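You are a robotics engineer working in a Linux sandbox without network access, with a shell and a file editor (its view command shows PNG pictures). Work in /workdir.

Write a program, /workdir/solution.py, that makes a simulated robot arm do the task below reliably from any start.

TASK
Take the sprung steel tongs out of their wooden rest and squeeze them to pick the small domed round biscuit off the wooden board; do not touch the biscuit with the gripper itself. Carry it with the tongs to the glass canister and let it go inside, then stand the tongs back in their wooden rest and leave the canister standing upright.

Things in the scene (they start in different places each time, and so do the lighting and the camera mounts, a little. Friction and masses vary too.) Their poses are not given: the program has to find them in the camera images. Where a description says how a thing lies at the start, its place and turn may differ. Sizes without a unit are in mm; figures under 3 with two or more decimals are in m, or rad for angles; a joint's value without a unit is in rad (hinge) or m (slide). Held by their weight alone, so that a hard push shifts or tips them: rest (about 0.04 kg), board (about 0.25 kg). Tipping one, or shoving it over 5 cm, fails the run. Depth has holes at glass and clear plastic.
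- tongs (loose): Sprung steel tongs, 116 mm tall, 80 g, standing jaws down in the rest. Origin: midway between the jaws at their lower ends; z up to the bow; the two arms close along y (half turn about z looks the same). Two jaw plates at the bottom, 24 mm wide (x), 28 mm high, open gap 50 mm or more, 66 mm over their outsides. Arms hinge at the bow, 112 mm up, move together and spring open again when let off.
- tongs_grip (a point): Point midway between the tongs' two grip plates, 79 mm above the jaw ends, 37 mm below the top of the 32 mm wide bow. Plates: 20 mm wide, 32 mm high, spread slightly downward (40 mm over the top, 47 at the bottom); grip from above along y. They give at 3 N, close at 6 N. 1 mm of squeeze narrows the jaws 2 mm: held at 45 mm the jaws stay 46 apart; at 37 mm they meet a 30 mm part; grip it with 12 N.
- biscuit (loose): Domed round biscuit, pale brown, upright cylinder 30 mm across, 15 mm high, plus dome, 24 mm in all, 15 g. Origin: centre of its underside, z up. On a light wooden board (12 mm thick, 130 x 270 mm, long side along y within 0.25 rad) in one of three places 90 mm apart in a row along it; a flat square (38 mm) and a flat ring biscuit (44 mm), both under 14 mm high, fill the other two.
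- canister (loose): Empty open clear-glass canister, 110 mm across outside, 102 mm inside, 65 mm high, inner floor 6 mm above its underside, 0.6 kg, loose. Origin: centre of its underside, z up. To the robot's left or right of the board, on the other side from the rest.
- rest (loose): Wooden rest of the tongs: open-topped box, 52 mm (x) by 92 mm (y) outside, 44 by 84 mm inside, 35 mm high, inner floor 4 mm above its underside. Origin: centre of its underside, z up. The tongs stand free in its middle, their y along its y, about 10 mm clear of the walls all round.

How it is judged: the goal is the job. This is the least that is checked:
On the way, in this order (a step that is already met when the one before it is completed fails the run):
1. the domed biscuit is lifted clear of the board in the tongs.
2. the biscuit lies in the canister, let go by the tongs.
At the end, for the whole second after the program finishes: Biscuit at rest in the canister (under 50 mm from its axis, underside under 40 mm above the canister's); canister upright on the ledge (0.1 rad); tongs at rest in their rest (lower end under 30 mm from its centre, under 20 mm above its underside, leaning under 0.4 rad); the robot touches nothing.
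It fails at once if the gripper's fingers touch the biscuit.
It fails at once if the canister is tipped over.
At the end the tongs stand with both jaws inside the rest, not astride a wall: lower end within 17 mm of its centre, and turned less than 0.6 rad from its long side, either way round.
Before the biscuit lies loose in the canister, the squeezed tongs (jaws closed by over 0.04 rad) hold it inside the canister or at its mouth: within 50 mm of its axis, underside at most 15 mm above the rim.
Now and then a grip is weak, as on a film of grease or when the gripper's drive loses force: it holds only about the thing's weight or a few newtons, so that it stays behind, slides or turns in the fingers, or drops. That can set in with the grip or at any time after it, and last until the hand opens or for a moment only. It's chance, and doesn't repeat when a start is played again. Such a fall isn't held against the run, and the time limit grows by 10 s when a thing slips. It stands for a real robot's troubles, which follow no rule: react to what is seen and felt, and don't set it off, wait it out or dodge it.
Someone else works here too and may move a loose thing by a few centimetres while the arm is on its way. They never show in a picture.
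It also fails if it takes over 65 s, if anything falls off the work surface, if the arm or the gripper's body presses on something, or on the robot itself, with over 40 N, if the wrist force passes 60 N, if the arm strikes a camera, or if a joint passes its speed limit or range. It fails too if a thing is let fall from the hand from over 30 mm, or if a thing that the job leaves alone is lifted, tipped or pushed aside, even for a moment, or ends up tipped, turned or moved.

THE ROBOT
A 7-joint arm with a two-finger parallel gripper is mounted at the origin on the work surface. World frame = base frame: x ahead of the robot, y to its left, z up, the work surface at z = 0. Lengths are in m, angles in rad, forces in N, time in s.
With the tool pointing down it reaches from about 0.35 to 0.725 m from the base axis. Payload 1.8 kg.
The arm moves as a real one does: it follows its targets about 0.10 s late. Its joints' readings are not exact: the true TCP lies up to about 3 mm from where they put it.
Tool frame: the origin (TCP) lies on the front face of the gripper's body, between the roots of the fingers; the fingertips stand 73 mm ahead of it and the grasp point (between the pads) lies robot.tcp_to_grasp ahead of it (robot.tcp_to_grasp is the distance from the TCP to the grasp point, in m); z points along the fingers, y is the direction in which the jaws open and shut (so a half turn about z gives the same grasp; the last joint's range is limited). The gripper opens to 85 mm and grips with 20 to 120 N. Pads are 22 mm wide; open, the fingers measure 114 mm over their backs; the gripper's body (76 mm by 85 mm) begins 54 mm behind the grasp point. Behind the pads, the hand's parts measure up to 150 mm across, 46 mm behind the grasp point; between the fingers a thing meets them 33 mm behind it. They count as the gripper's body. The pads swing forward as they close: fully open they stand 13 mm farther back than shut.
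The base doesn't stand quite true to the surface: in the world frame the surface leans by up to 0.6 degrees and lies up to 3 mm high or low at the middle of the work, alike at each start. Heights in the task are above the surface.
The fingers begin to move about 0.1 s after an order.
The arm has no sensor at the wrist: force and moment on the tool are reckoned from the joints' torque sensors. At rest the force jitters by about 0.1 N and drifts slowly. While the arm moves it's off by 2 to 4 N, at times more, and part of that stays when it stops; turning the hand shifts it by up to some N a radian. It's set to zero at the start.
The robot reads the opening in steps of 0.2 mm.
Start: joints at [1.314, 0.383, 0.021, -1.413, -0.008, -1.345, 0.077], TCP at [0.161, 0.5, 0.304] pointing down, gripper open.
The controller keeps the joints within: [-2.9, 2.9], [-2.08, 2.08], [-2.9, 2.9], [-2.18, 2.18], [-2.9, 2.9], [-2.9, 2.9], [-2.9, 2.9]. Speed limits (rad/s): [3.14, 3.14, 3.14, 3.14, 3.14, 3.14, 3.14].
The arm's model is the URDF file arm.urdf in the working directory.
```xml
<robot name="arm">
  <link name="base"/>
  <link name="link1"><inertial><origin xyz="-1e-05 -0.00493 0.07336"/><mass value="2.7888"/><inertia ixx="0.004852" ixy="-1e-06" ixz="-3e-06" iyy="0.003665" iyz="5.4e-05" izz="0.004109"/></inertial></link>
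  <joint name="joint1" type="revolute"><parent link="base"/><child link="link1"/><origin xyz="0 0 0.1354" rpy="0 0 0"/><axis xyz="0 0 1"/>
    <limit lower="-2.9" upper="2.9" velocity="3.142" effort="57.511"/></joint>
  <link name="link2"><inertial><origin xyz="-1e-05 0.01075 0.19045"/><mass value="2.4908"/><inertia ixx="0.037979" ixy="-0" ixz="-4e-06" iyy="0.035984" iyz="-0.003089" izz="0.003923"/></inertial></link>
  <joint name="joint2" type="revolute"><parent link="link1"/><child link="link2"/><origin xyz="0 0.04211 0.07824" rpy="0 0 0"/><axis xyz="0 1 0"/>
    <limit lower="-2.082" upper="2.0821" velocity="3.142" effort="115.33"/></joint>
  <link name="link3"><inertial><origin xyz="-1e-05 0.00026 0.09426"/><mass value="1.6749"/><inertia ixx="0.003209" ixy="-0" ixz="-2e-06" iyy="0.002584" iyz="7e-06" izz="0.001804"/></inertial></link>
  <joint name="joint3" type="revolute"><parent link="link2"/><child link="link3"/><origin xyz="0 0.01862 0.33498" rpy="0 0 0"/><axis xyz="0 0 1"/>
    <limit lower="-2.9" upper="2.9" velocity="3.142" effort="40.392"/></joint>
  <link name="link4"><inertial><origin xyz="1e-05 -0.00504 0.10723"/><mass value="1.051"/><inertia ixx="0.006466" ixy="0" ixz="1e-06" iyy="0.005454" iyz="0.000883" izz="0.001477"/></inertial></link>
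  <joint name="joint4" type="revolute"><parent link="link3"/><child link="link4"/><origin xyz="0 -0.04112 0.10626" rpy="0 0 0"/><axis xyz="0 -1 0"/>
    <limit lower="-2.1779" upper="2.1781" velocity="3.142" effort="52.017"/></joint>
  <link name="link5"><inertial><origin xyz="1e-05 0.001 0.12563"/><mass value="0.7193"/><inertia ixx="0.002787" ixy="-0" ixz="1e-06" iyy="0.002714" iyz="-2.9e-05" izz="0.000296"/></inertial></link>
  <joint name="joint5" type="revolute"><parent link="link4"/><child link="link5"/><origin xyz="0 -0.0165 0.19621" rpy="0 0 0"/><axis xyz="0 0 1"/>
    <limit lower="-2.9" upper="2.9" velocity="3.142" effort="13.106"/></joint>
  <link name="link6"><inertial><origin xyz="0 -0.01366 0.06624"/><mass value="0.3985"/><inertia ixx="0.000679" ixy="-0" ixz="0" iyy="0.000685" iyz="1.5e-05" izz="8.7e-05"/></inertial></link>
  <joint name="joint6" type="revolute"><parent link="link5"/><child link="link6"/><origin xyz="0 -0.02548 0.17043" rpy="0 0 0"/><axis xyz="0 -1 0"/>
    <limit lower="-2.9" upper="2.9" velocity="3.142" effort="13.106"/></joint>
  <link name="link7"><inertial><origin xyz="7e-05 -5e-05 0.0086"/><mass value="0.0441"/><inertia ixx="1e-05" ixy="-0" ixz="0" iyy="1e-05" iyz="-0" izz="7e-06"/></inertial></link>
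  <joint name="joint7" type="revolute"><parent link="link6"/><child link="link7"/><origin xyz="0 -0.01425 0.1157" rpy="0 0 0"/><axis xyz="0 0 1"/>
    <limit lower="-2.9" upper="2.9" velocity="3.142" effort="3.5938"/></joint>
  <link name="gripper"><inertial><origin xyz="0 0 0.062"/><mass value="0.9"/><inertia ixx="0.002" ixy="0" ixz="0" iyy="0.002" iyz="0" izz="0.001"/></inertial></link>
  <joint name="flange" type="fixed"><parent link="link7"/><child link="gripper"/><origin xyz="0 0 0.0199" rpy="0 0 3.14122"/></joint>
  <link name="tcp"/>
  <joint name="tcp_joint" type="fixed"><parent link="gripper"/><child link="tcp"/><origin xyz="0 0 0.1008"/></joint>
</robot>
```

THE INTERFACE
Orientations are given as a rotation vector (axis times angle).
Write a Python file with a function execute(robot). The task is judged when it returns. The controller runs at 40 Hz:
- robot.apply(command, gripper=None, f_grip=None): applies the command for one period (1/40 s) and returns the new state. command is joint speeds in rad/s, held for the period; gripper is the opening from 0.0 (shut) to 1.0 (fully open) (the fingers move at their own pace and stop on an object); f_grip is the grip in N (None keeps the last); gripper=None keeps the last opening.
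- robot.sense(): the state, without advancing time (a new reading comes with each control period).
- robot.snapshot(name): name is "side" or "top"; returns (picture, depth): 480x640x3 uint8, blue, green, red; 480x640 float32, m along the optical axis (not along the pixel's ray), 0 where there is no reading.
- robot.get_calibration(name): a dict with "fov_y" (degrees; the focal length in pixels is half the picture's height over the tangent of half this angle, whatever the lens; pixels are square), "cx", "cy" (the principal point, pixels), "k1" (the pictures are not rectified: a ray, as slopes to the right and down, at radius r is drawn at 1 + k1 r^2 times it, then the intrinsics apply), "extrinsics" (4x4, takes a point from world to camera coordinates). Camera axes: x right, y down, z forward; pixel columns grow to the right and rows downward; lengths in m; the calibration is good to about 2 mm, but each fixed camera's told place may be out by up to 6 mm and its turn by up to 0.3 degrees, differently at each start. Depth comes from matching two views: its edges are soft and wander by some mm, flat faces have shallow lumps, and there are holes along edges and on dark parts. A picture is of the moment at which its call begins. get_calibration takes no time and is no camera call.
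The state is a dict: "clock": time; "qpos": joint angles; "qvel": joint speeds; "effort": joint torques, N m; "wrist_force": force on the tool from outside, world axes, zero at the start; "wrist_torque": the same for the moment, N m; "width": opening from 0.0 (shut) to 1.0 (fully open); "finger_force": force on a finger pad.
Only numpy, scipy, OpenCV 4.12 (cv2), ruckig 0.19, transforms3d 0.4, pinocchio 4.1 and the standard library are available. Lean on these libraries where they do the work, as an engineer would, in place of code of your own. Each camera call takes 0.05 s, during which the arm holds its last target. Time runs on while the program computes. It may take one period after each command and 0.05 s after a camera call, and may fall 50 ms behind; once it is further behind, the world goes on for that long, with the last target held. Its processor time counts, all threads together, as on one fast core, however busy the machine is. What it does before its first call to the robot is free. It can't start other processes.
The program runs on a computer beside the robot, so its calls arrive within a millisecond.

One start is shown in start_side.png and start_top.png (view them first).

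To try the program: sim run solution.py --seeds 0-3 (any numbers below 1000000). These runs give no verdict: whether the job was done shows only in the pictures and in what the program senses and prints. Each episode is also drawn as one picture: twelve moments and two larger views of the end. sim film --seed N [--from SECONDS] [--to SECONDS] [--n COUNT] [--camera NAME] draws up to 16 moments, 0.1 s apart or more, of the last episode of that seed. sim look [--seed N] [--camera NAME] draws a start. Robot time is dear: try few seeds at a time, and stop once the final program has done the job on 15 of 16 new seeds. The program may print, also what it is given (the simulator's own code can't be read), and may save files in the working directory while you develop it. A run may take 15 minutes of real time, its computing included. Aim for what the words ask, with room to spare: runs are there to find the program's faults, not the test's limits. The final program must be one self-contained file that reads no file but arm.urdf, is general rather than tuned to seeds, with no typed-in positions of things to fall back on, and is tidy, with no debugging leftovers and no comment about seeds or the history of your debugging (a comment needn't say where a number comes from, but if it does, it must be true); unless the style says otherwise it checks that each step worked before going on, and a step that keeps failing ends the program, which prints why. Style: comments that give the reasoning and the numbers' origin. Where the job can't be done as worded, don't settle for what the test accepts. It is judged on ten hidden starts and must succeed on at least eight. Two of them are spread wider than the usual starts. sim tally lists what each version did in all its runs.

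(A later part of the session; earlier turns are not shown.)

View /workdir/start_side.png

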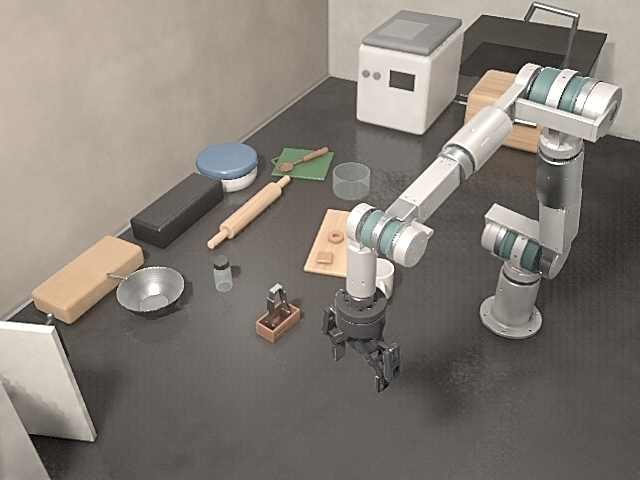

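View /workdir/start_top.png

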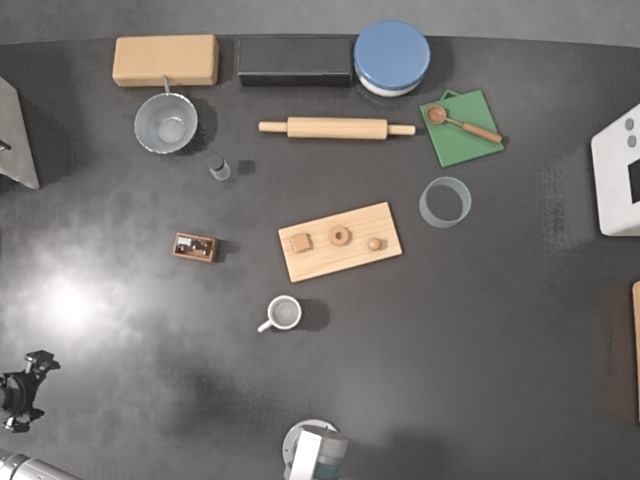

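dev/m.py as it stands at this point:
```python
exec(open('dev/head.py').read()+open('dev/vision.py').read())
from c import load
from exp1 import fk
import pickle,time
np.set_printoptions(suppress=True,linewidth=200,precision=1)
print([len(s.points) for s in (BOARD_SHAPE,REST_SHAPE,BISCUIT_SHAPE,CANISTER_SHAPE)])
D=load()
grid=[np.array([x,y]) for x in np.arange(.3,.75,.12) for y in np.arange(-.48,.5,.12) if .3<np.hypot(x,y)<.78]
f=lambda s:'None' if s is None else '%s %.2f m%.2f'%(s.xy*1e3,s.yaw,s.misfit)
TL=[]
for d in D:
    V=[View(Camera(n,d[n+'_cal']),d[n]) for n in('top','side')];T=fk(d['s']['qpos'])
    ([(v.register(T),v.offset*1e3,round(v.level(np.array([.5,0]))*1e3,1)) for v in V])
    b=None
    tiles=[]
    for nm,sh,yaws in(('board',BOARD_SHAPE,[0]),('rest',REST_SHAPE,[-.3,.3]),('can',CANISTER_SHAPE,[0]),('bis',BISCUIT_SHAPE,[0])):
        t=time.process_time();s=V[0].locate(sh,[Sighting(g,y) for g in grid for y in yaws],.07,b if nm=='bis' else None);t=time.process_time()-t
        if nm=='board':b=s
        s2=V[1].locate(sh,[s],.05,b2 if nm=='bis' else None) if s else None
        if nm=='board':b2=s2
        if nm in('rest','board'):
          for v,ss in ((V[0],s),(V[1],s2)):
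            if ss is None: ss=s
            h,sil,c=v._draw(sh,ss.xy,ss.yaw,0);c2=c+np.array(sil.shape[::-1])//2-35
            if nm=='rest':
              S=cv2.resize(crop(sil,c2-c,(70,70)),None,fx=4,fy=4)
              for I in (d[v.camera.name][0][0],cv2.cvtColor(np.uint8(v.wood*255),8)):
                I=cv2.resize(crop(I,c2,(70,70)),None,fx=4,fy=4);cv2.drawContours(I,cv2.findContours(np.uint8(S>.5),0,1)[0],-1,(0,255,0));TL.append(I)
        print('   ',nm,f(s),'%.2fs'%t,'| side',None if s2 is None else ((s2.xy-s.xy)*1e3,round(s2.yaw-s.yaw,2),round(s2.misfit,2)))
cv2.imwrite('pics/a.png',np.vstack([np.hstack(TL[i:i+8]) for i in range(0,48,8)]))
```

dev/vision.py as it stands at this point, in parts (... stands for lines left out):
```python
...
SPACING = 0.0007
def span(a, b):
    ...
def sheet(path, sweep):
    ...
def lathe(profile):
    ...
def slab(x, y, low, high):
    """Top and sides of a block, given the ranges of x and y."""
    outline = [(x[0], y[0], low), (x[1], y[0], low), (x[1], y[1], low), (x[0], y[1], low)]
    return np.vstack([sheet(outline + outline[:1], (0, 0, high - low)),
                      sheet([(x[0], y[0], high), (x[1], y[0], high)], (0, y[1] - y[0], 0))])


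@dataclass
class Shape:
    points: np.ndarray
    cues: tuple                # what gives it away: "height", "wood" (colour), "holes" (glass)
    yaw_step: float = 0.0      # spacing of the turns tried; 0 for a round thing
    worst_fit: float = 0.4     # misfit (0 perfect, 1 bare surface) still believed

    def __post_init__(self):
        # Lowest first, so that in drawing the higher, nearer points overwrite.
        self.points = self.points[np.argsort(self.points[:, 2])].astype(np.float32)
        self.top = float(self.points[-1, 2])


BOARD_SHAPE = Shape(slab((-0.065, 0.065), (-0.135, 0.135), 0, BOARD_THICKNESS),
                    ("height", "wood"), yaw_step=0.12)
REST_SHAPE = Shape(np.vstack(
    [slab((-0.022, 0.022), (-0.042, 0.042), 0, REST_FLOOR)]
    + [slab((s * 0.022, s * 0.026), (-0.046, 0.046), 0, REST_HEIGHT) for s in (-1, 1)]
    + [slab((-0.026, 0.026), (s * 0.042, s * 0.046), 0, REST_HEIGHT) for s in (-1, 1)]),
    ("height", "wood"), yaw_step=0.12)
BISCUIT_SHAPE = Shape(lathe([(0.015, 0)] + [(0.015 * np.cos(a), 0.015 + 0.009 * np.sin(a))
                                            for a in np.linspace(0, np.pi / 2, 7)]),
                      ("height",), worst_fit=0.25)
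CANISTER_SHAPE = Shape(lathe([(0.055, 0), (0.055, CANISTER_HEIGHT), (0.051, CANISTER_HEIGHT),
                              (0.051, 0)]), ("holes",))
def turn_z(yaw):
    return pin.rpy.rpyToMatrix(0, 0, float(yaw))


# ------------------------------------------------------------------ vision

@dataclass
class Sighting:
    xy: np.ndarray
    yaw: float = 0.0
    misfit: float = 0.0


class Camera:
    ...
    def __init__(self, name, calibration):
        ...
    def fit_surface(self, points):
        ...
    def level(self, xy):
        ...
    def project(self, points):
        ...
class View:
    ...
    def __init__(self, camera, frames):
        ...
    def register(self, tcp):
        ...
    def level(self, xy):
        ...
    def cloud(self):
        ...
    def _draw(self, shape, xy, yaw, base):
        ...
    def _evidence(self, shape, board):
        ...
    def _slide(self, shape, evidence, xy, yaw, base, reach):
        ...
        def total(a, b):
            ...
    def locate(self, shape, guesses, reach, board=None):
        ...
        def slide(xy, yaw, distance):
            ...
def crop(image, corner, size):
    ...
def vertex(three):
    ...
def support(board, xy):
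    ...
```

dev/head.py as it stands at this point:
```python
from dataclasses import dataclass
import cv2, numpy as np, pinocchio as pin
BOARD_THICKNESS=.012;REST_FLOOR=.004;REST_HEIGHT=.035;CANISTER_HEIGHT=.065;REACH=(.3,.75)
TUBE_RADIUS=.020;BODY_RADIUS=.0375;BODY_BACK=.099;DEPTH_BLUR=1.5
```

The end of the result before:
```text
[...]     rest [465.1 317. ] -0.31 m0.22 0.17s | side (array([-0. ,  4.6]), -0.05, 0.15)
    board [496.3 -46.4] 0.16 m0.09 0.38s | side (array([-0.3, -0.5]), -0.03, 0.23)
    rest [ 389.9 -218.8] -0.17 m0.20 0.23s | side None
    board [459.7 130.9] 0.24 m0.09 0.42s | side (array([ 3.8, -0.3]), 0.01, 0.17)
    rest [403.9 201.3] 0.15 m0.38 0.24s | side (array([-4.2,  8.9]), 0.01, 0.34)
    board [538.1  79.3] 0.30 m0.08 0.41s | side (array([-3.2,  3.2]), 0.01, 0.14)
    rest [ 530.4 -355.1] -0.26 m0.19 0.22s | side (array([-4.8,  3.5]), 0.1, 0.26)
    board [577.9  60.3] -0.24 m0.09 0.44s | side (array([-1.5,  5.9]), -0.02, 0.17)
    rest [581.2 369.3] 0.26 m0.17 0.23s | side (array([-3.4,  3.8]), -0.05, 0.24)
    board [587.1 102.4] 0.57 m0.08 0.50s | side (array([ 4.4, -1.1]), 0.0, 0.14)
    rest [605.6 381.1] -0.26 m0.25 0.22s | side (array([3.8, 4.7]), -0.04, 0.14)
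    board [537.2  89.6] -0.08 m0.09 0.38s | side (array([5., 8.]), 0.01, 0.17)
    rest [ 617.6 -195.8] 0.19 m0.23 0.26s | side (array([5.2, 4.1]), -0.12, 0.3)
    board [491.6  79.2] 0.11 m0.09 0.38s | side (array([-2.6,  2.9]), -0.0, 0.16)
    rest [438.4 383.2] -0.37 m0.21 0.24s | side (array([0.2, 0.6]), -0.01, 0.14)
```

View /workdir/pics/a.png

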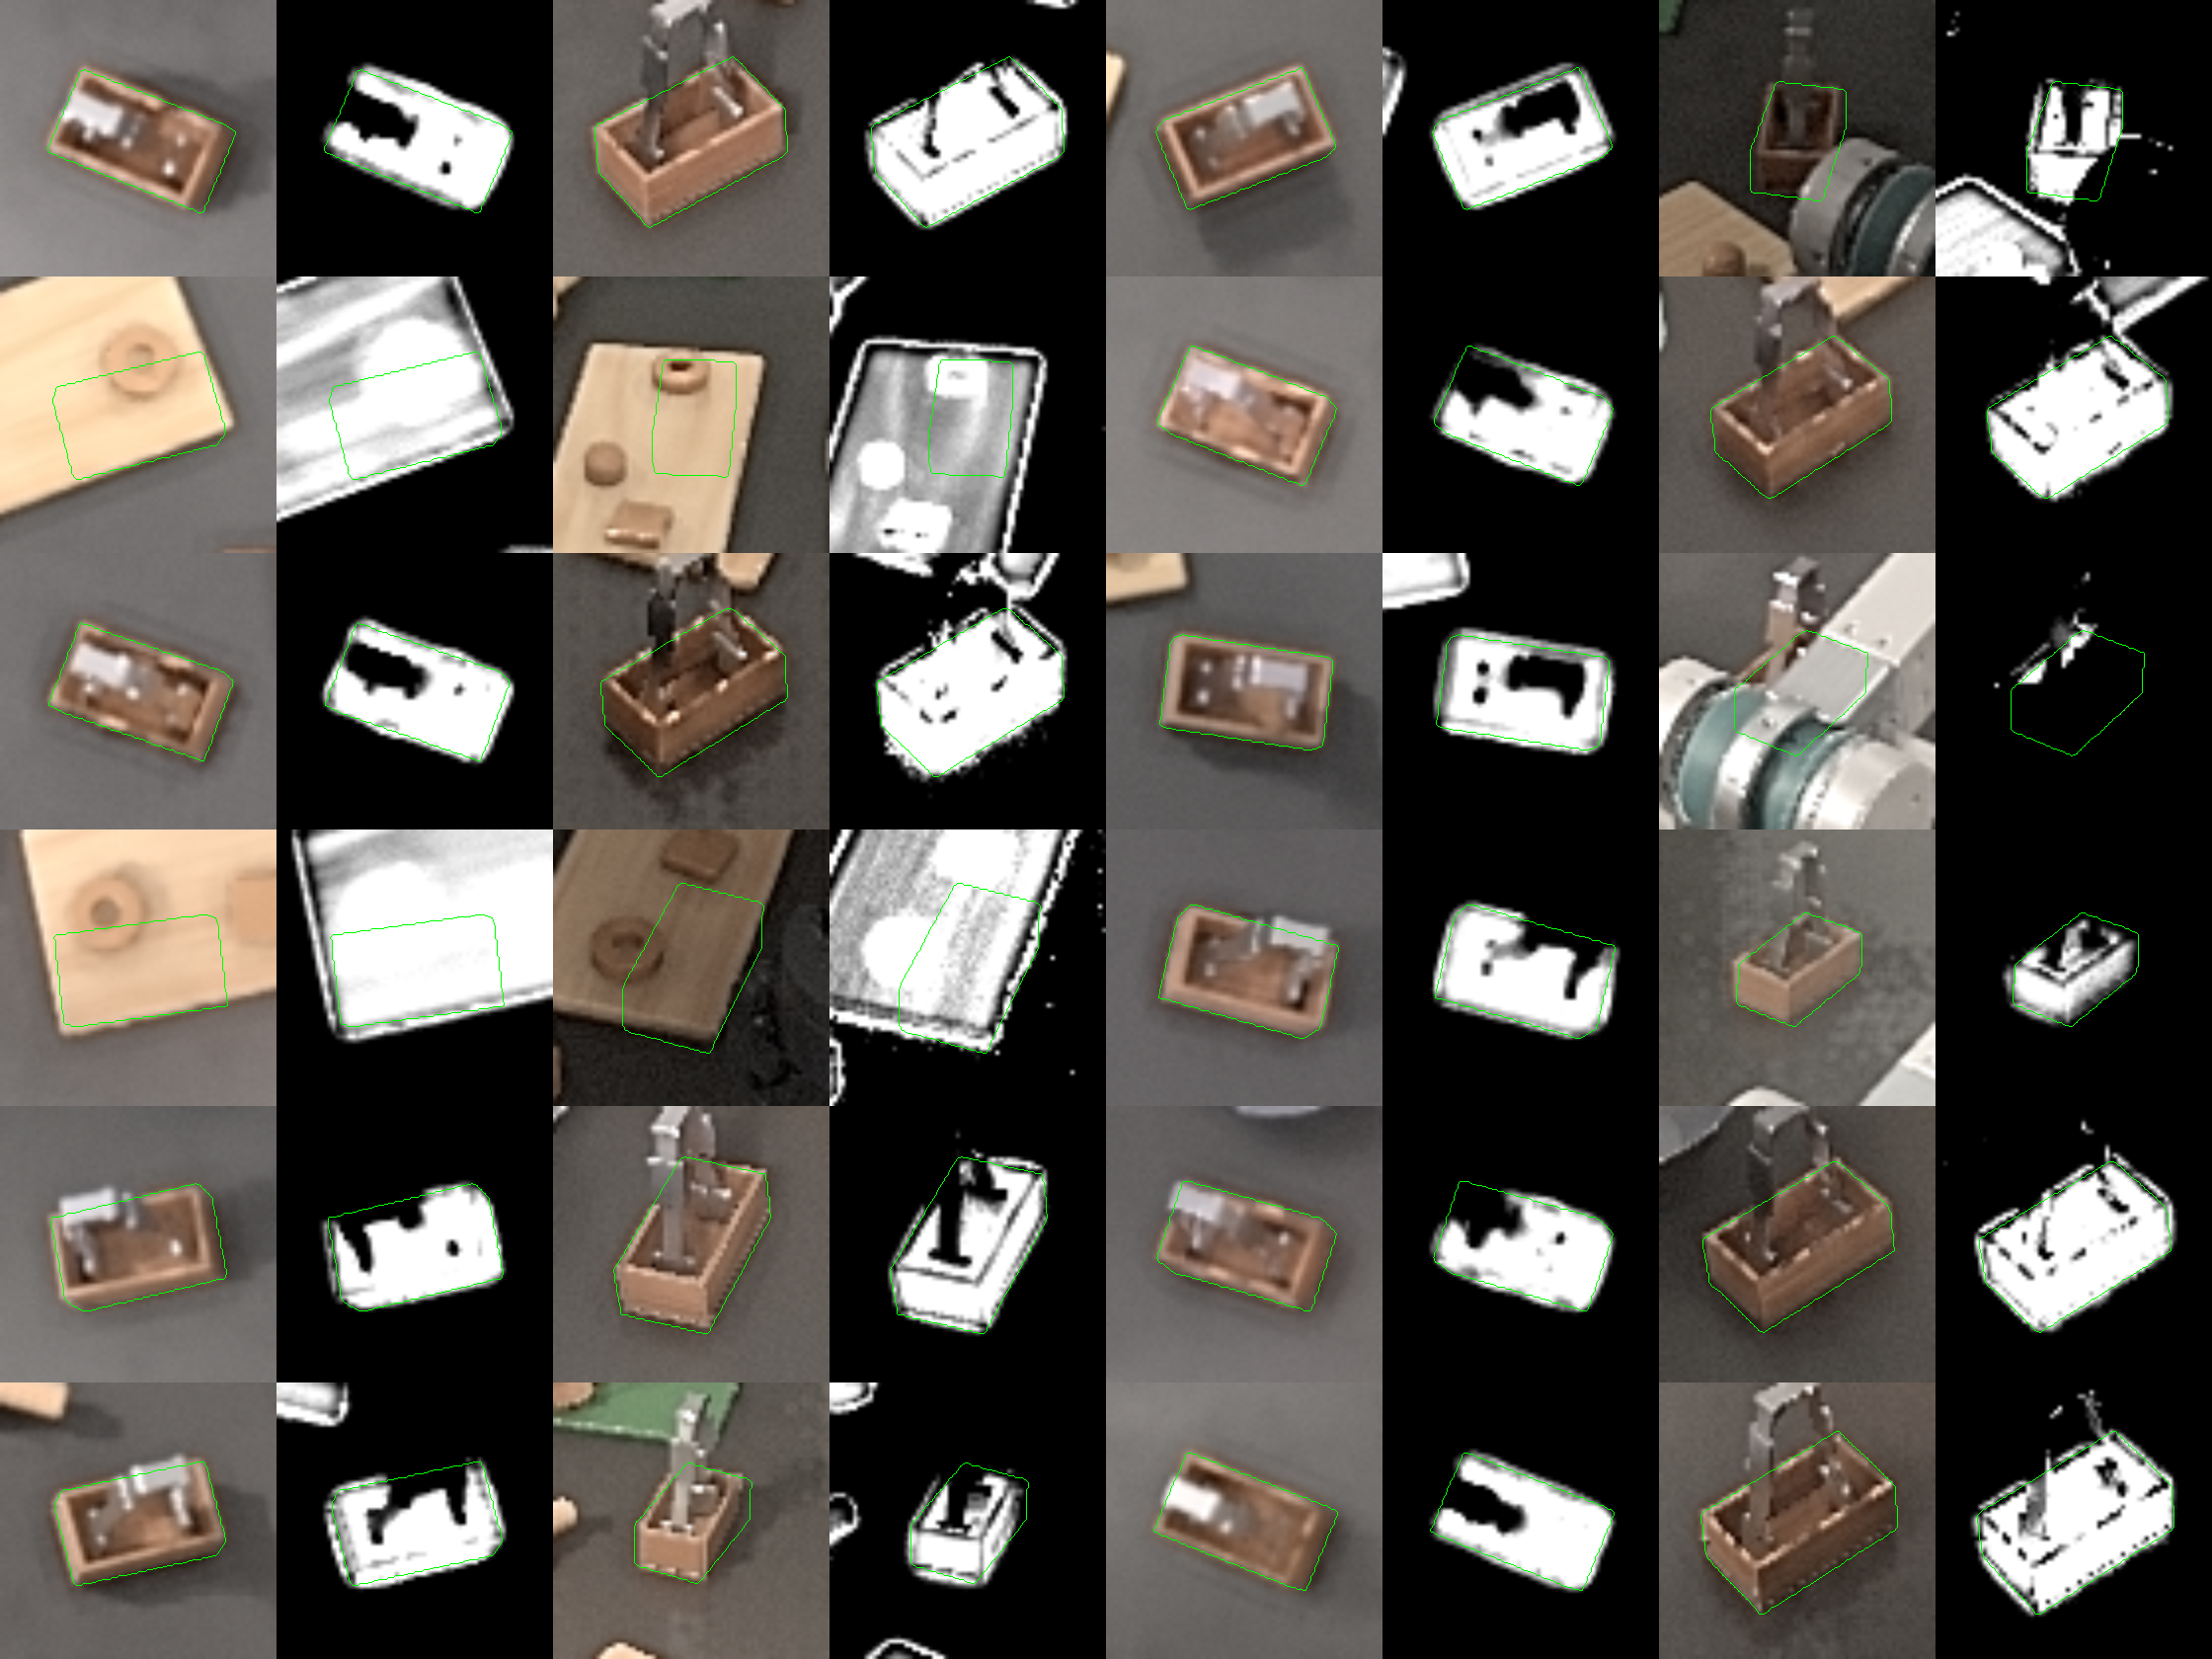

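```bash
cd /workdir; python - <<'E'
s=open('dev/vision.py').read()
s=s.replace('''still believed
''','''still believed
    on_board: bool = False     # whether it may stand on the board
    blind: np.ndarray = None   # points of something that may stand in it and hide part of it
''')
s=s.replace('''BOARD_SHAPE =''','''# Half the tongs' outer width against height: jaw ends, jaw tops, grip plates, bow.
TONGS_ARM = [(0.033, 0), (0.028, 0.028), (0.0235, 0.063), (0.020, 0.095), (0.016, TONGS_HEIGHT)]
TONGS_POINTS = sheet([(-0.011, y, z) for y, z in TONGS_ARM]
                     + [(-0.011, -y, z) for y, z in TONGS_ARM[::-1]], (0.022, 0, 0))

BOARD_SHAPE =''',1)
s=s.replace('''    ("height", "wood"), yaw_step=0.12)
BISC''','''    ("height", "wood"), yaw_step=0.12, blind=TONGS_POINTS + (0, 0, REST_FLOOR))
BISC''')
s=s.replace("worst_fit=0.25)","worst_fit=0.25, on_board=True)")
s=s.replace("    misfit: float = 0.0\n","    misfit: float = 0.0\n    share: float = 1.0         # how much of the thing was in view\n")
a=s.index('    def _draw');b=s.index('def crop')
s=s[:a]+'''    def _pixels(self, points, xy, yaw, base):
        """Where points of a thing fall in the picture."""
        xy = xy - self.offset[:2]
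        place = np.float32([*xy, self.camera.level(xy) + base])
        return self.camera.project(points @ turn_z(yaw).T.astype(np.float32) + place)

    def _draw(self, shape, xy, yaw, base):
        """The shape as the camera would see it: heights, silhouette, and their corner pixel."""
        pixels = self._pixels(shape.points, xy, yaw, base)
        corner = np.floor([pixels[:, 0].min(), pixels[:, 1].min()]).astype(int) - 6
        columns, rows = (2 * (pixels - corner) + 1).astype(np.int32).T
        fine = np.zeros((rows.max() // 2 * 2 + 14, columns.max() // 2 * 2 + 14), np.float32)
        fine[rows, columns] = shape.points[:, 2] + 1e-6
        heights, silhouette = (cv2.resize(a, None, fx=0.5, fy=0.5, interpolation=cv2.INTER_AREA)
                               for a in (fine, np.float32(fine > 0)))
        return cv2.GaussianBlur(heights, (0, 0), DEPTH_BLUR), silhouette, corner

    def _evidence(self, shape, board):
        """For each of the shape's cues, the image to match it in and the pixels that count."""
        # Whatever is above the shape's top only hides it: the arm, the tongs.
        clear = grow(self.height > shape.top + 0.02, 1) == 0
        height = self.height
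        if board is not None:
            patch, _, corner = self._draw(BOARD_SHAPE, board.xy, board.yaw, 0)
            patch = crop(patch, -corner, height.shape)
            if shape.on_board:
                height = height - patch
            else:
                clear &= (patch < 0.002) | (height > 0.026)
        solid = np.float32(self.seen & clear)
        cues = {"height": (height, solid), "wood": (self.wood, solid),
                "holes": (np.float32(~self.seen), np.float32(clear))}
        return {cue: cues[cue] for cue in shape.cues}

    def _slide(self, shape, evidence, xy, yaw, base, reach):
        """Slide the drawn shape over the image, up to reach, to its least squared error."""
        heights, silhouette, corner = self._draw(shape, xy, yaw, base)
        mask = grow(silhouette > 0, 3)
        if shape.blind is not None:
            columns, rows = np.round(self._pixels(shape.blind, xy, yaw, base) - corner).astype(int).T
            blind = np.zeros_like(mask)
            blind[rows.clip(0, len(mask) - 1), columns.clip(0, mask.shape[1] - 1)] = 1
            mask *= 1 - grow(blind, 1)
        ends = self._pixels(np.array([[0, 0, 0], [0.01, 0, 0], [0, 0.01, 0]]), xy, 0, base + shape.top / 2)
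        pixels_per_metre = (ends[1:] - ends[0]).T / 0.01
        room = int(reach * np.abs(pixels_per_metre).max()) + 2

        def total(a, b):
            return cv2.matchTemplate(a, b, cv2.TM_CCORR)

        misfit = 0
        for cue, images in evidence.items():
            image, weight = (crop(a, corner - room, np.add(mask.shape, 2 * room)) for a in images)
            patch = mask * (heights if cue == "height" else cv2.GaussianBlur(silhouette, (0, 0), 0.7))
            energy = total(weight, patch ** 2)
            error = total(weight * image ** 2, mask) - 2 * total(weight * image, patch) + energy
            share = energy / (patch ** 2).sum()
            misfit = misfit + np.where(share > 0.4, error / np.maximum(energy, 1e-9), 9) / len(evidence)
        column, row = np.add(cv2.minMaxLoc(misfit[1:-1, 1:-1])[2], 1)
        step = (np.array([column, row]) - room
                + [vertex(misfit[row, column - 1:column + 2]), vertex(misfit[row - 1:row + 2, column])])
        return Sighting(xy + np.linalg.solve(pixels_per_metre, step), yaw,
                        float(misfit[row, column]), float(share[row, column]))

    def locate(self, shape, guesses, reach, board=None):
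        """The best sighting of a shape within reach of any of the guesses, or None.

        Given the board, it isn't mistaken for the shape, and a shape may stand on it."""
        evidence = self._evidence(shape, board)

        def slide(xy, yaw, distance):
            base = support(board, xy) if shape.on_board else 0
            return self._slide(shape, evidence, xy, yaw, base, distance)

        best = min((slide(guess.xy, guess.yaw, reach) for guess in guesses), key=lambda s: s.misfit)
        best = slide(best.xy, best.yaw, 0.008)
        for _ in range(8 if shape.yaw_step else 0):
            trio = [slide(best.xy, best.yaw + k * shape.yaw_step, 0.008) for k in (-1, 0, 1)]
            misfits = [s.misfit for s in trio]
            best = trio[np.argmin(misfits)]
            if best is trio[1]:
                best = slide(best.xy, best.yaw + vertex(misfits) * shape.yaw_step, 0.004)
                break
        return best if best.misfit < shape.worst_fit else None


def grow(mask, pixels):
    return cv2.dilate(np.float32(mask), np.ones((2 * pixels + 1,) * 2, np.uint8))


'''+s[b:]
open('dev/vision.py','w').write(s)
s=open('dev/m.py').read()
s=s.replace("b if nm=='bis'","b if nm in('rest','bis')").replace("b2 if nm=='bis'","b2 if nm in('rest','bis')").replace("[-.3,.3]","[-.4,0,.4]")
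open('dev/m.py','w').write(s)
E
echo "TONGS_HEIGHT=.116" >> dev/head.py; OMP_NUM_THREADS=1 python dev/m.py | grep -E "rest"
cat > dev/top.py <<'E'
"""Move the domed biscuit from the board into the glass canister with the tongs.

Each thing is found by drawing its known shape into the depth and colour images and sliding
it to the best fit. Just before every approach both cameras look again, which catches things
that were moved meanwhile, and are lined up with the hand they see in the same pictures.
Heights are finished by touch. The fingers' force and opening tell what the hand holds.
"""
from dataclasses import dataclass

import cv2
import numpy as np
import pinocchio as pin
import ruckig

cv2.setNumThreads(1)

# Sizes from the task's description, in m.
BOARD_THICKNESS = 0.012
REST_FLOOR, REST_HEIGHT = 0.004, 0.035
CANISTER_FLOOR, CANISTER_HEIGHT = 0.006, 0.065
BISCUIT_HEIGHT = 0.024
TONGS_HEIGHT = 0.116
FULL_OPENING = 0.085
PERIOD = 1 / 40
REACH = (0.30, 0.76)           # where things are looked for: the arm's reach and a little more

# The bow is 37 mm above the grip plates' middle (79 mm), but there is only 33 mm of room
# behind the grasp point, so the plates are taken 7 mm high.
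GRIP_HEIGHT = 0.079 + 0.007

# The hand as measured in the depth images; the back face is counted from the TCP.
BODY_RADIUS, BODY_BACK, TUBE_RADIUS = 0.0375, 0.099, 0.020
DEPTH_BLUR = 1.5               # px, softness of the depth's edges


class Failure(Exception):
    """The job can't go on."""


class Setback(Exception):
    """A step didn't work, and is worth trying again."""


E
cat > dev/arm.py <<'E'


# ------------------------------------------------------------------ arm

class Arm:
    """Smooth moves of the grasp point. A pose is (x, y, z, yaw, tilt): at zero yaw and tilt
    the hand points down and closes along y; tilt turns it about its closing direction."""

    POINT_DOWN = np.diag([1.0, -1.0, -1.0])

    def __init__(self, robot, model):
        self.robot = robot
        self.model, self.data = model, model.createData()
        self.frame = model.getFrameId("tcp")
        self.state = robot.sense()
        self.target = np.array(self.state["qpos"])
        self.trim = np.zeros(7)
        self.opening, self.grip = FULL_OPENING, SQUEEZE_FORCE
        self.watch = None          # called after every period; raises to stop the motion
        tcp = self.tcp()
        closing = -tcp.rotation[:, 1]
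        self.pose = np.r_[self.grasp_point(), np.arctan2(-closing[0], closing[1]), 0]

    def tcp(self, q=None):
        pin.framesForwardKinematics(self.model, self.data, self.state["qpos"] if q is None else q)
        return self.data.oMf[self.frame].copy()

    def grasp_point(self):
        return self.tcp().act(np.array([0, 0, self.robot.tcp_to_grasp]))

    @property
    def width(self):
        return self.state["width"] * FULL_OPENING

    @property
    def finger_force(self):
        return self.state["finger_force"]

    def solve(self, pose, q, rounds=3):
        """Joint angles for a pose, near q. The spare joint is spent on keeping the elbow up."""
        rotation = pin.rpy.rpyToMatrix(0, pose[4], pose[3]) @ self.POINT_DOWN
        position = pose[:3] - rotation[:, 2] * self.robot.tcp_to_grasp
        for _ in range(rounds):
            tcp = self.tcp(q)
            error = np.r_[position - tcp.translation, pin.log3(rotation @ tcp.rotation.T)]
            jacobian = pin.computeFrameJacobian(self.model, self.data, q, self.frame,
                                                pin.LOCAL_WORLD_ALIGNED)
            inverse = jacobian.T @ np.linalg.inv(jacobian @ jacobian.T + 1e-4 * np.eye(6))
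            upright = np.array([0, 0, -0.1 * q[2], 0, 0, 0, 0])
            q = q + inverse @ (error - jacobian @ upright) + upright
            q = q.clip(self.model.lowerPositionLimit + 0.03, self.model.upperPositionLimit - 0.03)
        return q

    def step(self, q=None):
        """One control period towards q, well inside the joints' speed limits."""
        change = np.zeros(7) if q is None else q - self.target
        change /= max(1, np.abs(change).max() / (2.2 * PERIOD))
        correction = 0.4 * self.trim
        self.target, self.trim = self.target + change, self.trim - correction
        self.state = self.robot.apply((change + correction) / PERIOD,
                                      self.opening / FULL_OPENING, self.grip)
        if self.watch:
            self.watch()

    def wait(self, seconds):
        for _ in range(round(seconds / PERIOD)):
            self.step()

    def settle(self):
        """Come to rest in free air, and take out what the joints have strayed from their targets."""
        self.wait(0.25)
        stray = self.target - self.state["qpos"]
        if np.abs(stray).max() > 0.003:
            self.trim = stray
            self.wait(0.35)

    def move(self, pose, speed=0.45, stop=None):
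        """Go to a pose, on an arc about the base so that the path stays within reach.

        True if stop() ended the move early."""
        def polar(p):
            return [np.hypot(p[0], p[1]), np.arctan2(p[1], p[0]), *p[2:]]

        order = ruckig.InputParameter(5)
        order.current_position, order.target_position = polar(self.pose), polar(pose)
        per_metre = np.array([1, 2, 1, 4, 3])      # what a metre is worth on each axis
        order.max_velocity = [speed, 2 * speed, speed, 1.8, 1.2]
        order.max_acceleration, order.max_jerk = list(1.0 * per_metre), list(7.0 * per_metre)
        order.synchronization = ruckig.Synchronization.Phase
        path = ruckig.Trajectory(5)
        ruckig.Ruckig(5).calculate(order, path)
        for time in np.arange(PERIOD, path.duration + PERIOD, PERIOD):
            radius, bearing, *others = path.at_time(min(time, path.duration))[0]
            self.pose = np.array([radius * np.cos(bearing), radius * np.sin(bearing), *others])
            self.step(self.solve(self.pose, self.target))
            if stop and stop():
                return True
        return False

    def move_z(self, z, speed=0.25, stop=None):
        return self.move(np.r_[self.pose[:2], z, self.pose[3:]], speed, stop)

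    def lower(self, z, slow_from):
        """Go down to z, slowly below slow_from. Returns the height of a touch, or None.

        The force reading wanders by about 1 N in a slow move and by up to 4 N in a faster one."""
        for goal, speed, limit in ((slow_from, 0.06, 5.0), (z, 0.018, 2.5)):
            if goal >= self.pose[2]:
                continue
            recent = deque([self.state["wrist_force"][2]], maxlen=20)

            def pressed():
                recent.append(self.state["wrist_force"][2])
                return recent[-1] - np.median(recent) > limit

            if self.move_z(goal, speed, pressed) or any(self.step() or pressed() for _ in range(3)):
                touch = self.grasp_point()[2]
                self.move_z(touch)     # the target had run ahead: take the pressure off
                return touch
        return None

    def set_opening(self, opening, speed, stop=None):
        """Ramp the fingers' opening. True if stop() ended it early."""
        steps = int(abs(opening - self.opening) / speed / PERIOD) + 1
        for self.opening in np.r_[np.linspace(self.opening, opening, steps + 1)[1:], [opening] * 6]:
            self.step()
            if stop and stop():
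                return True
        return False
E
cat > dev/job.py <<'E'


# ------------------------------------------------------------------ the job

def half_turn(angle):
    """The same direction within +-90 degrees: hand, tongs, rest and board are all symmetric."""
    return (angle + np.pi / 2) % np.pi - np.pi / 2


def everywhere(yaws=(0.0,)):
    """Guesses 0.12 m apart over all that the arm can reach in front of it."""
    grid = [np.array([x, y]) for x in np.arange(0.24, 0.75, 0.12) for y in np.arange(-0.48, 0.5, 0.12)]
    return [Sighting(xy, yaw) for xy in grid if REACH[0] < np.hypot(*xy) < REACH[1] for yaw in yaws]


class Job:
    def __init__(self, robot, model):
        self.robot = robot
        self.arm = Arm(robot, model)
        self.cameras = [Camera(name, robot.get_calibration(name)) for name in ("top", "side")]
        self.views = []
        self.things = {}           # latest sighting of each thing, by name
        self.obstacles = None      # x, y, height of all that stands on the surface
        self.hang = GRIP_HEIGHT    # how far the jaw ends are below the grasp point
        self.hold = None           # opening at which the tongs are held open; None without tongs

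    def say(self, text):
        print(f"{self.arm.state['clock']:5.1f} s  {text}")

    # ---- seeing

    def look(self):
        self.arm.settle()
        views = [View(camera, [self.robot.snapshot(camera.name) for _ in range(3)])
                 for camera in self.cameras]
        for i, view in enumerate(views):
            if not view.register(self.arm.tcp()) and self.views:
                view.offset = self.views[i].offset
        self.views = views
        self.arm.step()

    def level(self, xy):
        return np.mean([view.level(xy) for view in self.views])

    def survey(self):
        self.look()
        top = self.views[0]
        for name, yaws in (("board", [0]), ("rest", [-0.4, 0, 0.4]), ("canister", [0]), ("biscuit", [0])):
            self.things[name] = top.locate(SHAPES[name], everywhere(yaws), 0.07, self.things.get("board"))
            if self.things[name] is None:
                raise Setback(f"the {name} is nowhere to be seen")
        cloud = top.cloud()
        cloud = cloud[(cloud[:, 2] > 0.02) & (cloud[:, 2] < 0.18)]
        self.obstacles = cloud[np.linalg.norm(cloud[:, :2] - self.things["rest"].xy, axis=1) > 0.06]

    def find(self, name):
        """Find a thing again in the latest pictures, near where it was. None if it isn't there."""
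        board = None
        if name != "board":
            board = self.find("board") or self.things["board"]
        before = self.things[name]
        found = [view.locate(SHAPES[name], [before], 0.07, board) for view in self.views]
        DEBUG(self, name, found)
        found = sorted((s for s in found if s), key=lambda s: s.misfit / s.share ** 2)
        if not found:
            return None
        found = [s for s in found if np.linalg.norm(s.xy - found[0].xy) < 0.01]
        weights = [s.share ** 4 for s in found]
        xy = np.average([s.xy for s in found], 0, weights)
        yaw = np.average([s.yaw for s in found], 0, weights)
        # The unhindered first view from above gave the best turn: keep it unless the thing has moved.
        if np.linalg.norm(xy - before.xy) < 0.012 and abs(yaw - before.yaw) < 0.15:
            yaw = before.yaw
        self.things[name] = Sighting(xy, yaw)
        return self.things[name]

    # ---- getting about

    def travel(self, xy, yaw, height):
        """Bring the jaw ends to a height over xy, clearing what stands along the way."""
        arm = self.arm
        start, end = (np.array([np.hypot(*p), np.arctan2(p[1], p[0])]) for p in (arm.pose[:2], xy))
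        radius, bearing = np.linspace(start, end, 30).T
        path = cKDTree(np.c_[radius * np.cos(bearing), radius * np.sin(bearing)])
        tops = [height - CLEARANCE, *self.obstacles[path.query(self.obstacles[:, :2])[0] < 0.06, 2]]
        # Glass leaves no points, and either of these may have been moved some centimetres.
        for name, top, room in (("canister", CANISTER_HEIGHT, 0.14), ("rest", REST_HEIGHT, 0.13)):
            if path.query(self.things[name].xy)[0] < room:
                tops.append(top)
        z = self.level(xy) + self.hang + max(tops) + CLEARANCE
        if z > arm.pose[2] + 0.002:
            arm.move_z(z)
        arm.move([*xy, z, yaw, 0])
        arm.move_z(self.level(xy) + self.hang + height)

    def hover(self, name, height, yaw_for):
        """Stop over a thing, looking again until it is seen to be right under the hand."""
        thing = self.things[name]
        self.travel(thing.xy, yaw_for(thing), height)
        for _ in range(4):
            self.look()
            thing = self.find(name)
            if thing is None:
                raise Setback(f"the {name} is not where it was")
            error = np.linalg.norm(thing.xy - self.arm.pose[:2])
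            self.arm.move([*thing.xy, self.level(thing.xy) + self.hang + height, yaw_for(thing), 0])
            if error < 0.012:
                return thing
            self.say(f"the {name} is {error * 1000:.0f} mm from where it was")
        raise Setback(f"the {name} does not stay put")

    # ---- feeling

    def watch_tongs(self):
        if self.arm.finger_force < 1.0:
            raise Failure("the tongs have left the hand")

    # ---- the steps

    def take_tongs(self):
        arm = self.arm
        self.hang = GRIP_HEIGHT
        # The fingertips are 19 mm below the grasp point; they stop 20 mm above the bow.
        rest = self.hover("rest", TONGS_HEIGHT + REST_FLOOR + 0.039 - GRIP_HEIGHT, lambda r: half_turn(r.yaw))
        z = self.level(rest.xy) + REST_FLOOR + GRIP_HEIGHT
        if arm.lower(z, z) is not None:
            raise Setback("the hand met something on its way down to the tongs")
        arm.set_opening(0.052, 0.1)
        if not arm.set_opening(0.038, 0.015, lambda: arm.finger_force > 2.5):
            raise Setback("the fingers found no tongs")
        self.say(f"tongs met at {arm.width * 1000:.1f} mm")
        self.hold = arm.width - 0.0015
        arm.set_opening(self.hold, 0.02)
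        arm.watch = self.watch_tongs
        arm.move_z(z + REST_HEIGHT + CLEARANCE, 0.12)

    def biscuit_yaw(self, biscuit):
        """A turn of the tongs that keeps their jaws off the other biscuits and, if it can,
        lets the side camera see between them."""
        sight = biscuit.xy - self.cameras[1].origin[:2]
        preferred = half_turn(np.arctan2(sight[1], sight[0]))
        return preferred

    def pick_biscuit(self):
        arm = self.arm
        biscuit = self.hover("biscuit", BOARD_THICKNESS + BISCUIT_HEIGHT + 0.015, self.biscuit_yaw)
        z = self.level(biscuit.xy) + support(self.things["board"], biscuit.xy) + self.hang
        touch = arm.lower(z - 0.008, z + 0.008)
        self.say(f"board {None if touch is None else (touch - z) * 1000}")
        if touch is None or touch > z + 0.008:
            raise Setback("the jaws did not come down on the board")
        arm.move_z(touch + 0.005)
        arm.set_opening(self.hold - 0.013, 0.015)
        self.say(f"squeezed to {arm.width * 1000:.1f} mm with {arm.finger_force:.1f} N")
        if arm.finger_force < 9:
            raise Setback("the jaws closed on nothing")
        arm.move_z(touch + 0.04, 0.12)

    def deliver(self):
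        arm = self.arm
        canister = self.hover("canister", CANISTER_HEIGHT + CLEARANCE, lambda _: arm.pose[3])
        z = self.level(canister.xy) + CANISTER_FLOOR + self.hang
        touch = arm.lower(z - 0.004, z + 0.012)
        self.say(f"floor {None if touch is None else (touch - z) * 1000}")
        arm.move_z(arm.pose[2] + 0.002)
        arm.set_opening(self.hold - 0.001, 0.025)
        arm.move_z(z + CANISTER_HEIGHT + CLEARANCE, 0.15)

    def put_back(self):
        arm = self.arm
        rest = self.hover("rest", REST_HEIGHT + CLEARANCE, lambda r: half_turn(r.yaw))
        z = self.level(rest.xy) + REST_FLOOR + self.hang
        touch = arm.lower(z - 0.008, z + 0.008)
        self.say(f"rest {None if touch is None else (touch - z) * 1000}")
        arm.watch = None
        arm.set_opening(0.052, 0.025)
        arm.set_opening(FULL_OPENING, 0.1)
        arm.move_z(z + 0.09)
        self.look()
        self.find("rest")

    def run(self):
        self.survey()
        self.take_tongs()
        self.pick_biscuit()
        self.deliver()
        self.put_back()
        self.say("done")


def execute(robot):
    model = pin.buildModelFromUrdf("arm.urdf")
    try:
        Job(robot, model).run()
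    except (Failure, Setback) as reason:
        print(f"Stopped: {reason}")
E
sed -i 's/^from dataclasses import dataclass/from collections import deque\nfrom dataclasses import dataclass/; s/^import ruckig/import ruckig\nfrom scipy.spatial import cKDTree/; s/^DEPTH_BLUR.*/&\n\nSQUEEZE_FORCE = 12.0\nCLEARANCE = 0.022/' dev/top.py
sed -i 's/^def turn_z/SHAPES = {"board": BOARD_SHAPE, "rest": REST_SHAPE, "biscuit": BISCUIT_SHAPE, "canister": CANISTER_SHAPE}\n\n\n&/' dev/vision.py
cat > dev/wrap.py <<'E'


def DEBUG(job,name,found):
    if name!='board':
        print('      ',name,[None if s is None else '%s y%.2f m%.2f s%.2f'%((s.xy*1e3).round(1),s.yaw,s.misfit,s.share) for s in found],'lvl',[round(v.level(np.array([.5,0]))*1e3,1) for v in job.views])
_execute=execute
class _Rec:
    def __init__(s,r): s.r=r;s.log=[];s.snaps=[];s.tcp_to_grasp=r.tcp_to_grasp;s.sense=r.sense;s.get_calibration=r.get_calibration
    def apply(s,c,g=None,f=None):
        st=s.r.apply(c,g,f);s.log.append((st,g,f));return st
    def snapshot(s,n):
        x=s.r.snapshot(n);s.snaps.append((n,s.r.sense(),x));return x
def execute(robot):
    import pickle
    r=_Rec(robot)
    try: _execute(r)
    finally:
        cal={n:robot.get_calibration(n) for n in('top','side')};tag='%d'%(cal['top']['cx']*1000);print('log',tag)
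        sn=[(n,s,x[0] if i%3==2 else None,(x[1]*1e4).clip(0,65535).astype('u2')) for i,(n,s,x) in enumerate(r.snaps)]
        pickle.dump((cal,r.log,sn[-66:]),open('/workdir/data/r%s.pkl'%tag,'wb'))
E
cat > dev/build.sh <<'E'
cd /workdir; cat dev/top.py dev/vision.py dev/arm.py dev/job.py > dev/all.py
grep -v DEBUG dev/all.py > solution.py; cat dev/all.py dev/wrap.py > dev/trial.py
E
sh dev/build.sh; sim run dev/trial.py --seeds 0-3
```

```text
    rest [464.4 316.9] -0.38 m0.12 0.36s | side (array([-2.9,  3. ]), -0.03, 0.07)
    rest [ 501.6 -203.1] 0.34 m0.09 0.40s | side (array([-0.1, -4.2]), -0.01, 0.2)
    rest [ 480.9 -248.3] 0.04 m0.07 0.29s | side None
    rest [532.9 250.4] -0.36 m0.11 0.31s | side (array([3.5, 4.9]), 0.01, 0.08)
    rest [465.  316.4] -0.32 m0.09 0.33s | side (array([0.1, 4.6]), -0.02, 0.1)
    rest [ 389.8 -219. ] -0.17 m0.12 0.35s | side None
    rest [453.1 365.8] -0.10 m0.16 0.35s | side (array([-0.6, -2.6]), -0.05, 0.15)
    rest [ 531.  -355.2] -0.24 m0.06 0.32s | side (array([-3.5,  3.4]), 0.15, 0.17)
    rest [581.6 369.4] 0.24 m0.04 0.33s | side (array([-2.6,  3.3]), -0.01, 0.08)
    rest [605.5 380.9] -0.26 m0.07 0.37s | side (array([4.3, 4.6]), -0.04, 0.09)
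    rest [ 617.6 -195.7] 0.19 m0.12 0.33s | side (array([6.3, 5.5]), -0.03, 0.2)
    rest [438.  382.7] -0.37 m0.07 0.31s | side (array([1. , 0.3]), -0.01, 0.08)
seed 0: ran (30.6 s, 1.97 s of it while the program computed)
  peaks (forces smoothed over 0.04 s; joint_speed as a share of its limit): {'wrist_N': 10.24, 'joint_speed': 0.34}
  printed:
           rest ['[462.5 317.7] y-0.36 m0.16 s0.73', '[460.9 319.7] y-0.40 m0.07 s0.98'] lvl [np.float64(2.1), np.float64(-0.4)]
      7.1 s  tongs met at 45.5 mm
           biscuit [None, '[566.4  71.1] y0.00 m0.05 s1.00'] lvl [np.float64(2.0), np.float64(0.6)]
     12.3 s  board 0.13912378773205114
     13.7 s  squeezed to 35.9 mm with 20.2 N
           canister [None, '[ 420.8 -168. ] y0.00 m0.06 s0.90'] lvl [np.float64(2.0), np.float64(-2.9)]
     19.6 s  floor 3.5318655434772306
           rest ['[463.1 316.2] y-0.37 m0.19 s0.77', '[462.1 318.9] y-0.42 m0.07 s0.98'] lvl [np.float64(1.6), np.float64(-0.6)]
     26.7 s  rest 0.45405231391056067
           rest ['[463.5 316.5] y-0.36 m0.16 s0.71', '[461.1 318.9] y-0.37 m0.07 s0.99'] lvl [np.float64(1.8), np.float64(1.0)]
     29.0 s  done
    log 321579
seed 1: ran (32.4 s, 2.0 s of it while the program computed)
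  peaks (forces smoothed over 0.04 s; joint_speed as a share of its limit): {'wrist_N': 6.53, 'joint_speed': 0.71}
  printed:
           rest [None, '[ 497.6 -202.8] y0.33 m0.16 s0.94'] lvl [np.float64(-0.7), np.float64(-0.0)]
      8.4 s  tongs met at 45.9 mm
           biscuit [None, '[483.7 -49.3] y0.00 m0.11 s1.00'] lvl [np.float64(4.3), np.float64(2.5)]
     14.0 s  board -3.570269727765807
     15.3 s  squeezed to 35.9 mm with 20.2 N
           canister ['[433.9 400. ] y0.00 m0.16 s0.66', '[435.6 395. ] y0.00 m0.07 s0.84'] lvl [np.float64(0.5), np.float64(0.7)]
     21.5 s  floor -0.5181740494964032
           rest [None, '[ 495.7 -202.4] y0.32 m0.16 s0.96'] lvl [np.float64(0.5), np.float64(1.2)]
     28.5 s  rest -0.6356355664226959
           rest [None, '[ 498.3 -204. ] y0.32 m0.13 s0.95'] lvl [np.float64(0.5), np.float64(0.2)]
     30.9 s  done
    log 321579
seed 2: ran (33.12 s, 2.1 s of it while the program computed)
  peaks (forces smoothed over 0.04 s; joint_speed as a share of its limit): {'wrist_N': 5.12, 'joint_speed': 0.33}; upsets: ['canister was moved 19 mm at 16.5 s']
  printed:
           rest ['[462.9 317.2] y-0.32 m0.12 s0.81', '[462.6 319.5] y-0.35 m0.11 s0.98'] lvl [np.float64(1.8), np.float64(-0.1)]
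      8.3 s  tongs met at 45.9 mm
           biscuit [None, '[572.7  99.2] y0.00 m0.10 s1.00'] lvl [np.float64(2.3), np.float64(0.6)]
     13.2 s  board -0.9297818597557017
     14.6 s  squeezed to 35.9 mm with 20.2 N
           canister [None, '[ 615.3 -251.5] y0.00 m0.07 s0.88'] lvl [np.float64(2.3), np.float64(-0.4)]
     18.4 s  the canister is 18 mm from where it was
           canister [None, '[ 618.4 -245.7] y0.00 m0.06 s0.90'] lvl [np.float64(2.3), np.float64(-0.9)]
     22.2 s  floor 1.1901217126736308
           rest ['[461.1 318. ] y-0.31 m0.11 s0.88', '[462.2 320.4] y-0.35 m0.09 s0.99'] lvl [np.float64(1.6), np.float64(-0.7)]
     29.2 s  rest 0.4260658341538187
           rest ['[461.9 316.6] y-0.31 m0.12 s0.86', '[461.  320.4] y-0.34 m0.09 s0.98'] lvl [np.float64(1.8), np.float64(-0.8)]
     31.6 s  done
    log 321579
seed 3: ran (32.58 s, 2.16 s of it while the program computed)
  peaks (forces smoothed over 0.04 s; joint_speed as a share of its limit): {'wrist_N': 6.79, 'joint_speed': 0.72}; upsets: ['canister was moved 25 mm at 2.4 s']
  printed:
           rest [None, '[ 477.1 -242.2] y0.03 m0.13 s1.00'] lvl [np.float64(1.7), np.float64(2.4)]
      8.7 s  tongs met at 45.2 mm
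           biscuit ['[607.9 -18.1] y0.00 m0.14 s0.42', '[615.1 -28.7] y0.00 m0.08 s1.00'] lvl [np.float64(2.8), np.float64(-0.9)]
     13.6 s  board 2.7146946764450424
     14.9 s  squeezed to 35.9 mm with 20.4 N
           canister ['[412.1 349.2] y0.00 m0.18 s0.67', '[412.  345.1] y0.00 m0.08 s0.91'] lvl [np.float64(2.3), np.float64(3.4)]
     18.6 s  the canister is 23 mm from where it was
           canister ['[413.4 347.5] y0.00 m0.21 s0.60', '[413.6 344.5] y0.00 m0.07 s0.85'] lvl [np.float64(2.8), np.float64(2.0)]
     21.8 s  floor 4.2808619656708595
           rest [None, '[ 476.1 -240.3] y0.05 m0.12 s1.00'] lvl [np.float64(2.8), np.float64(-0.1)]
     28.7 s  rest 1.2488444353448702
           rest [None, '[ 477.3 -241.1] y0.04 m0.10 s0.99'] lvl [np.float64(2.8), np.float64(1.0)]
     31.1 s  done
    log 321579
seed 0 drawn, picture: /workdir/pics/film_17_0.png
seed 1 drawn, picture: /workdir/pics/film_17_1.png
seed 2 drawn, picture: /workdir/pics/film_17_2.png
seed 3 drawn, picture: /workdir/pics/film_17_3.png
4 run
```

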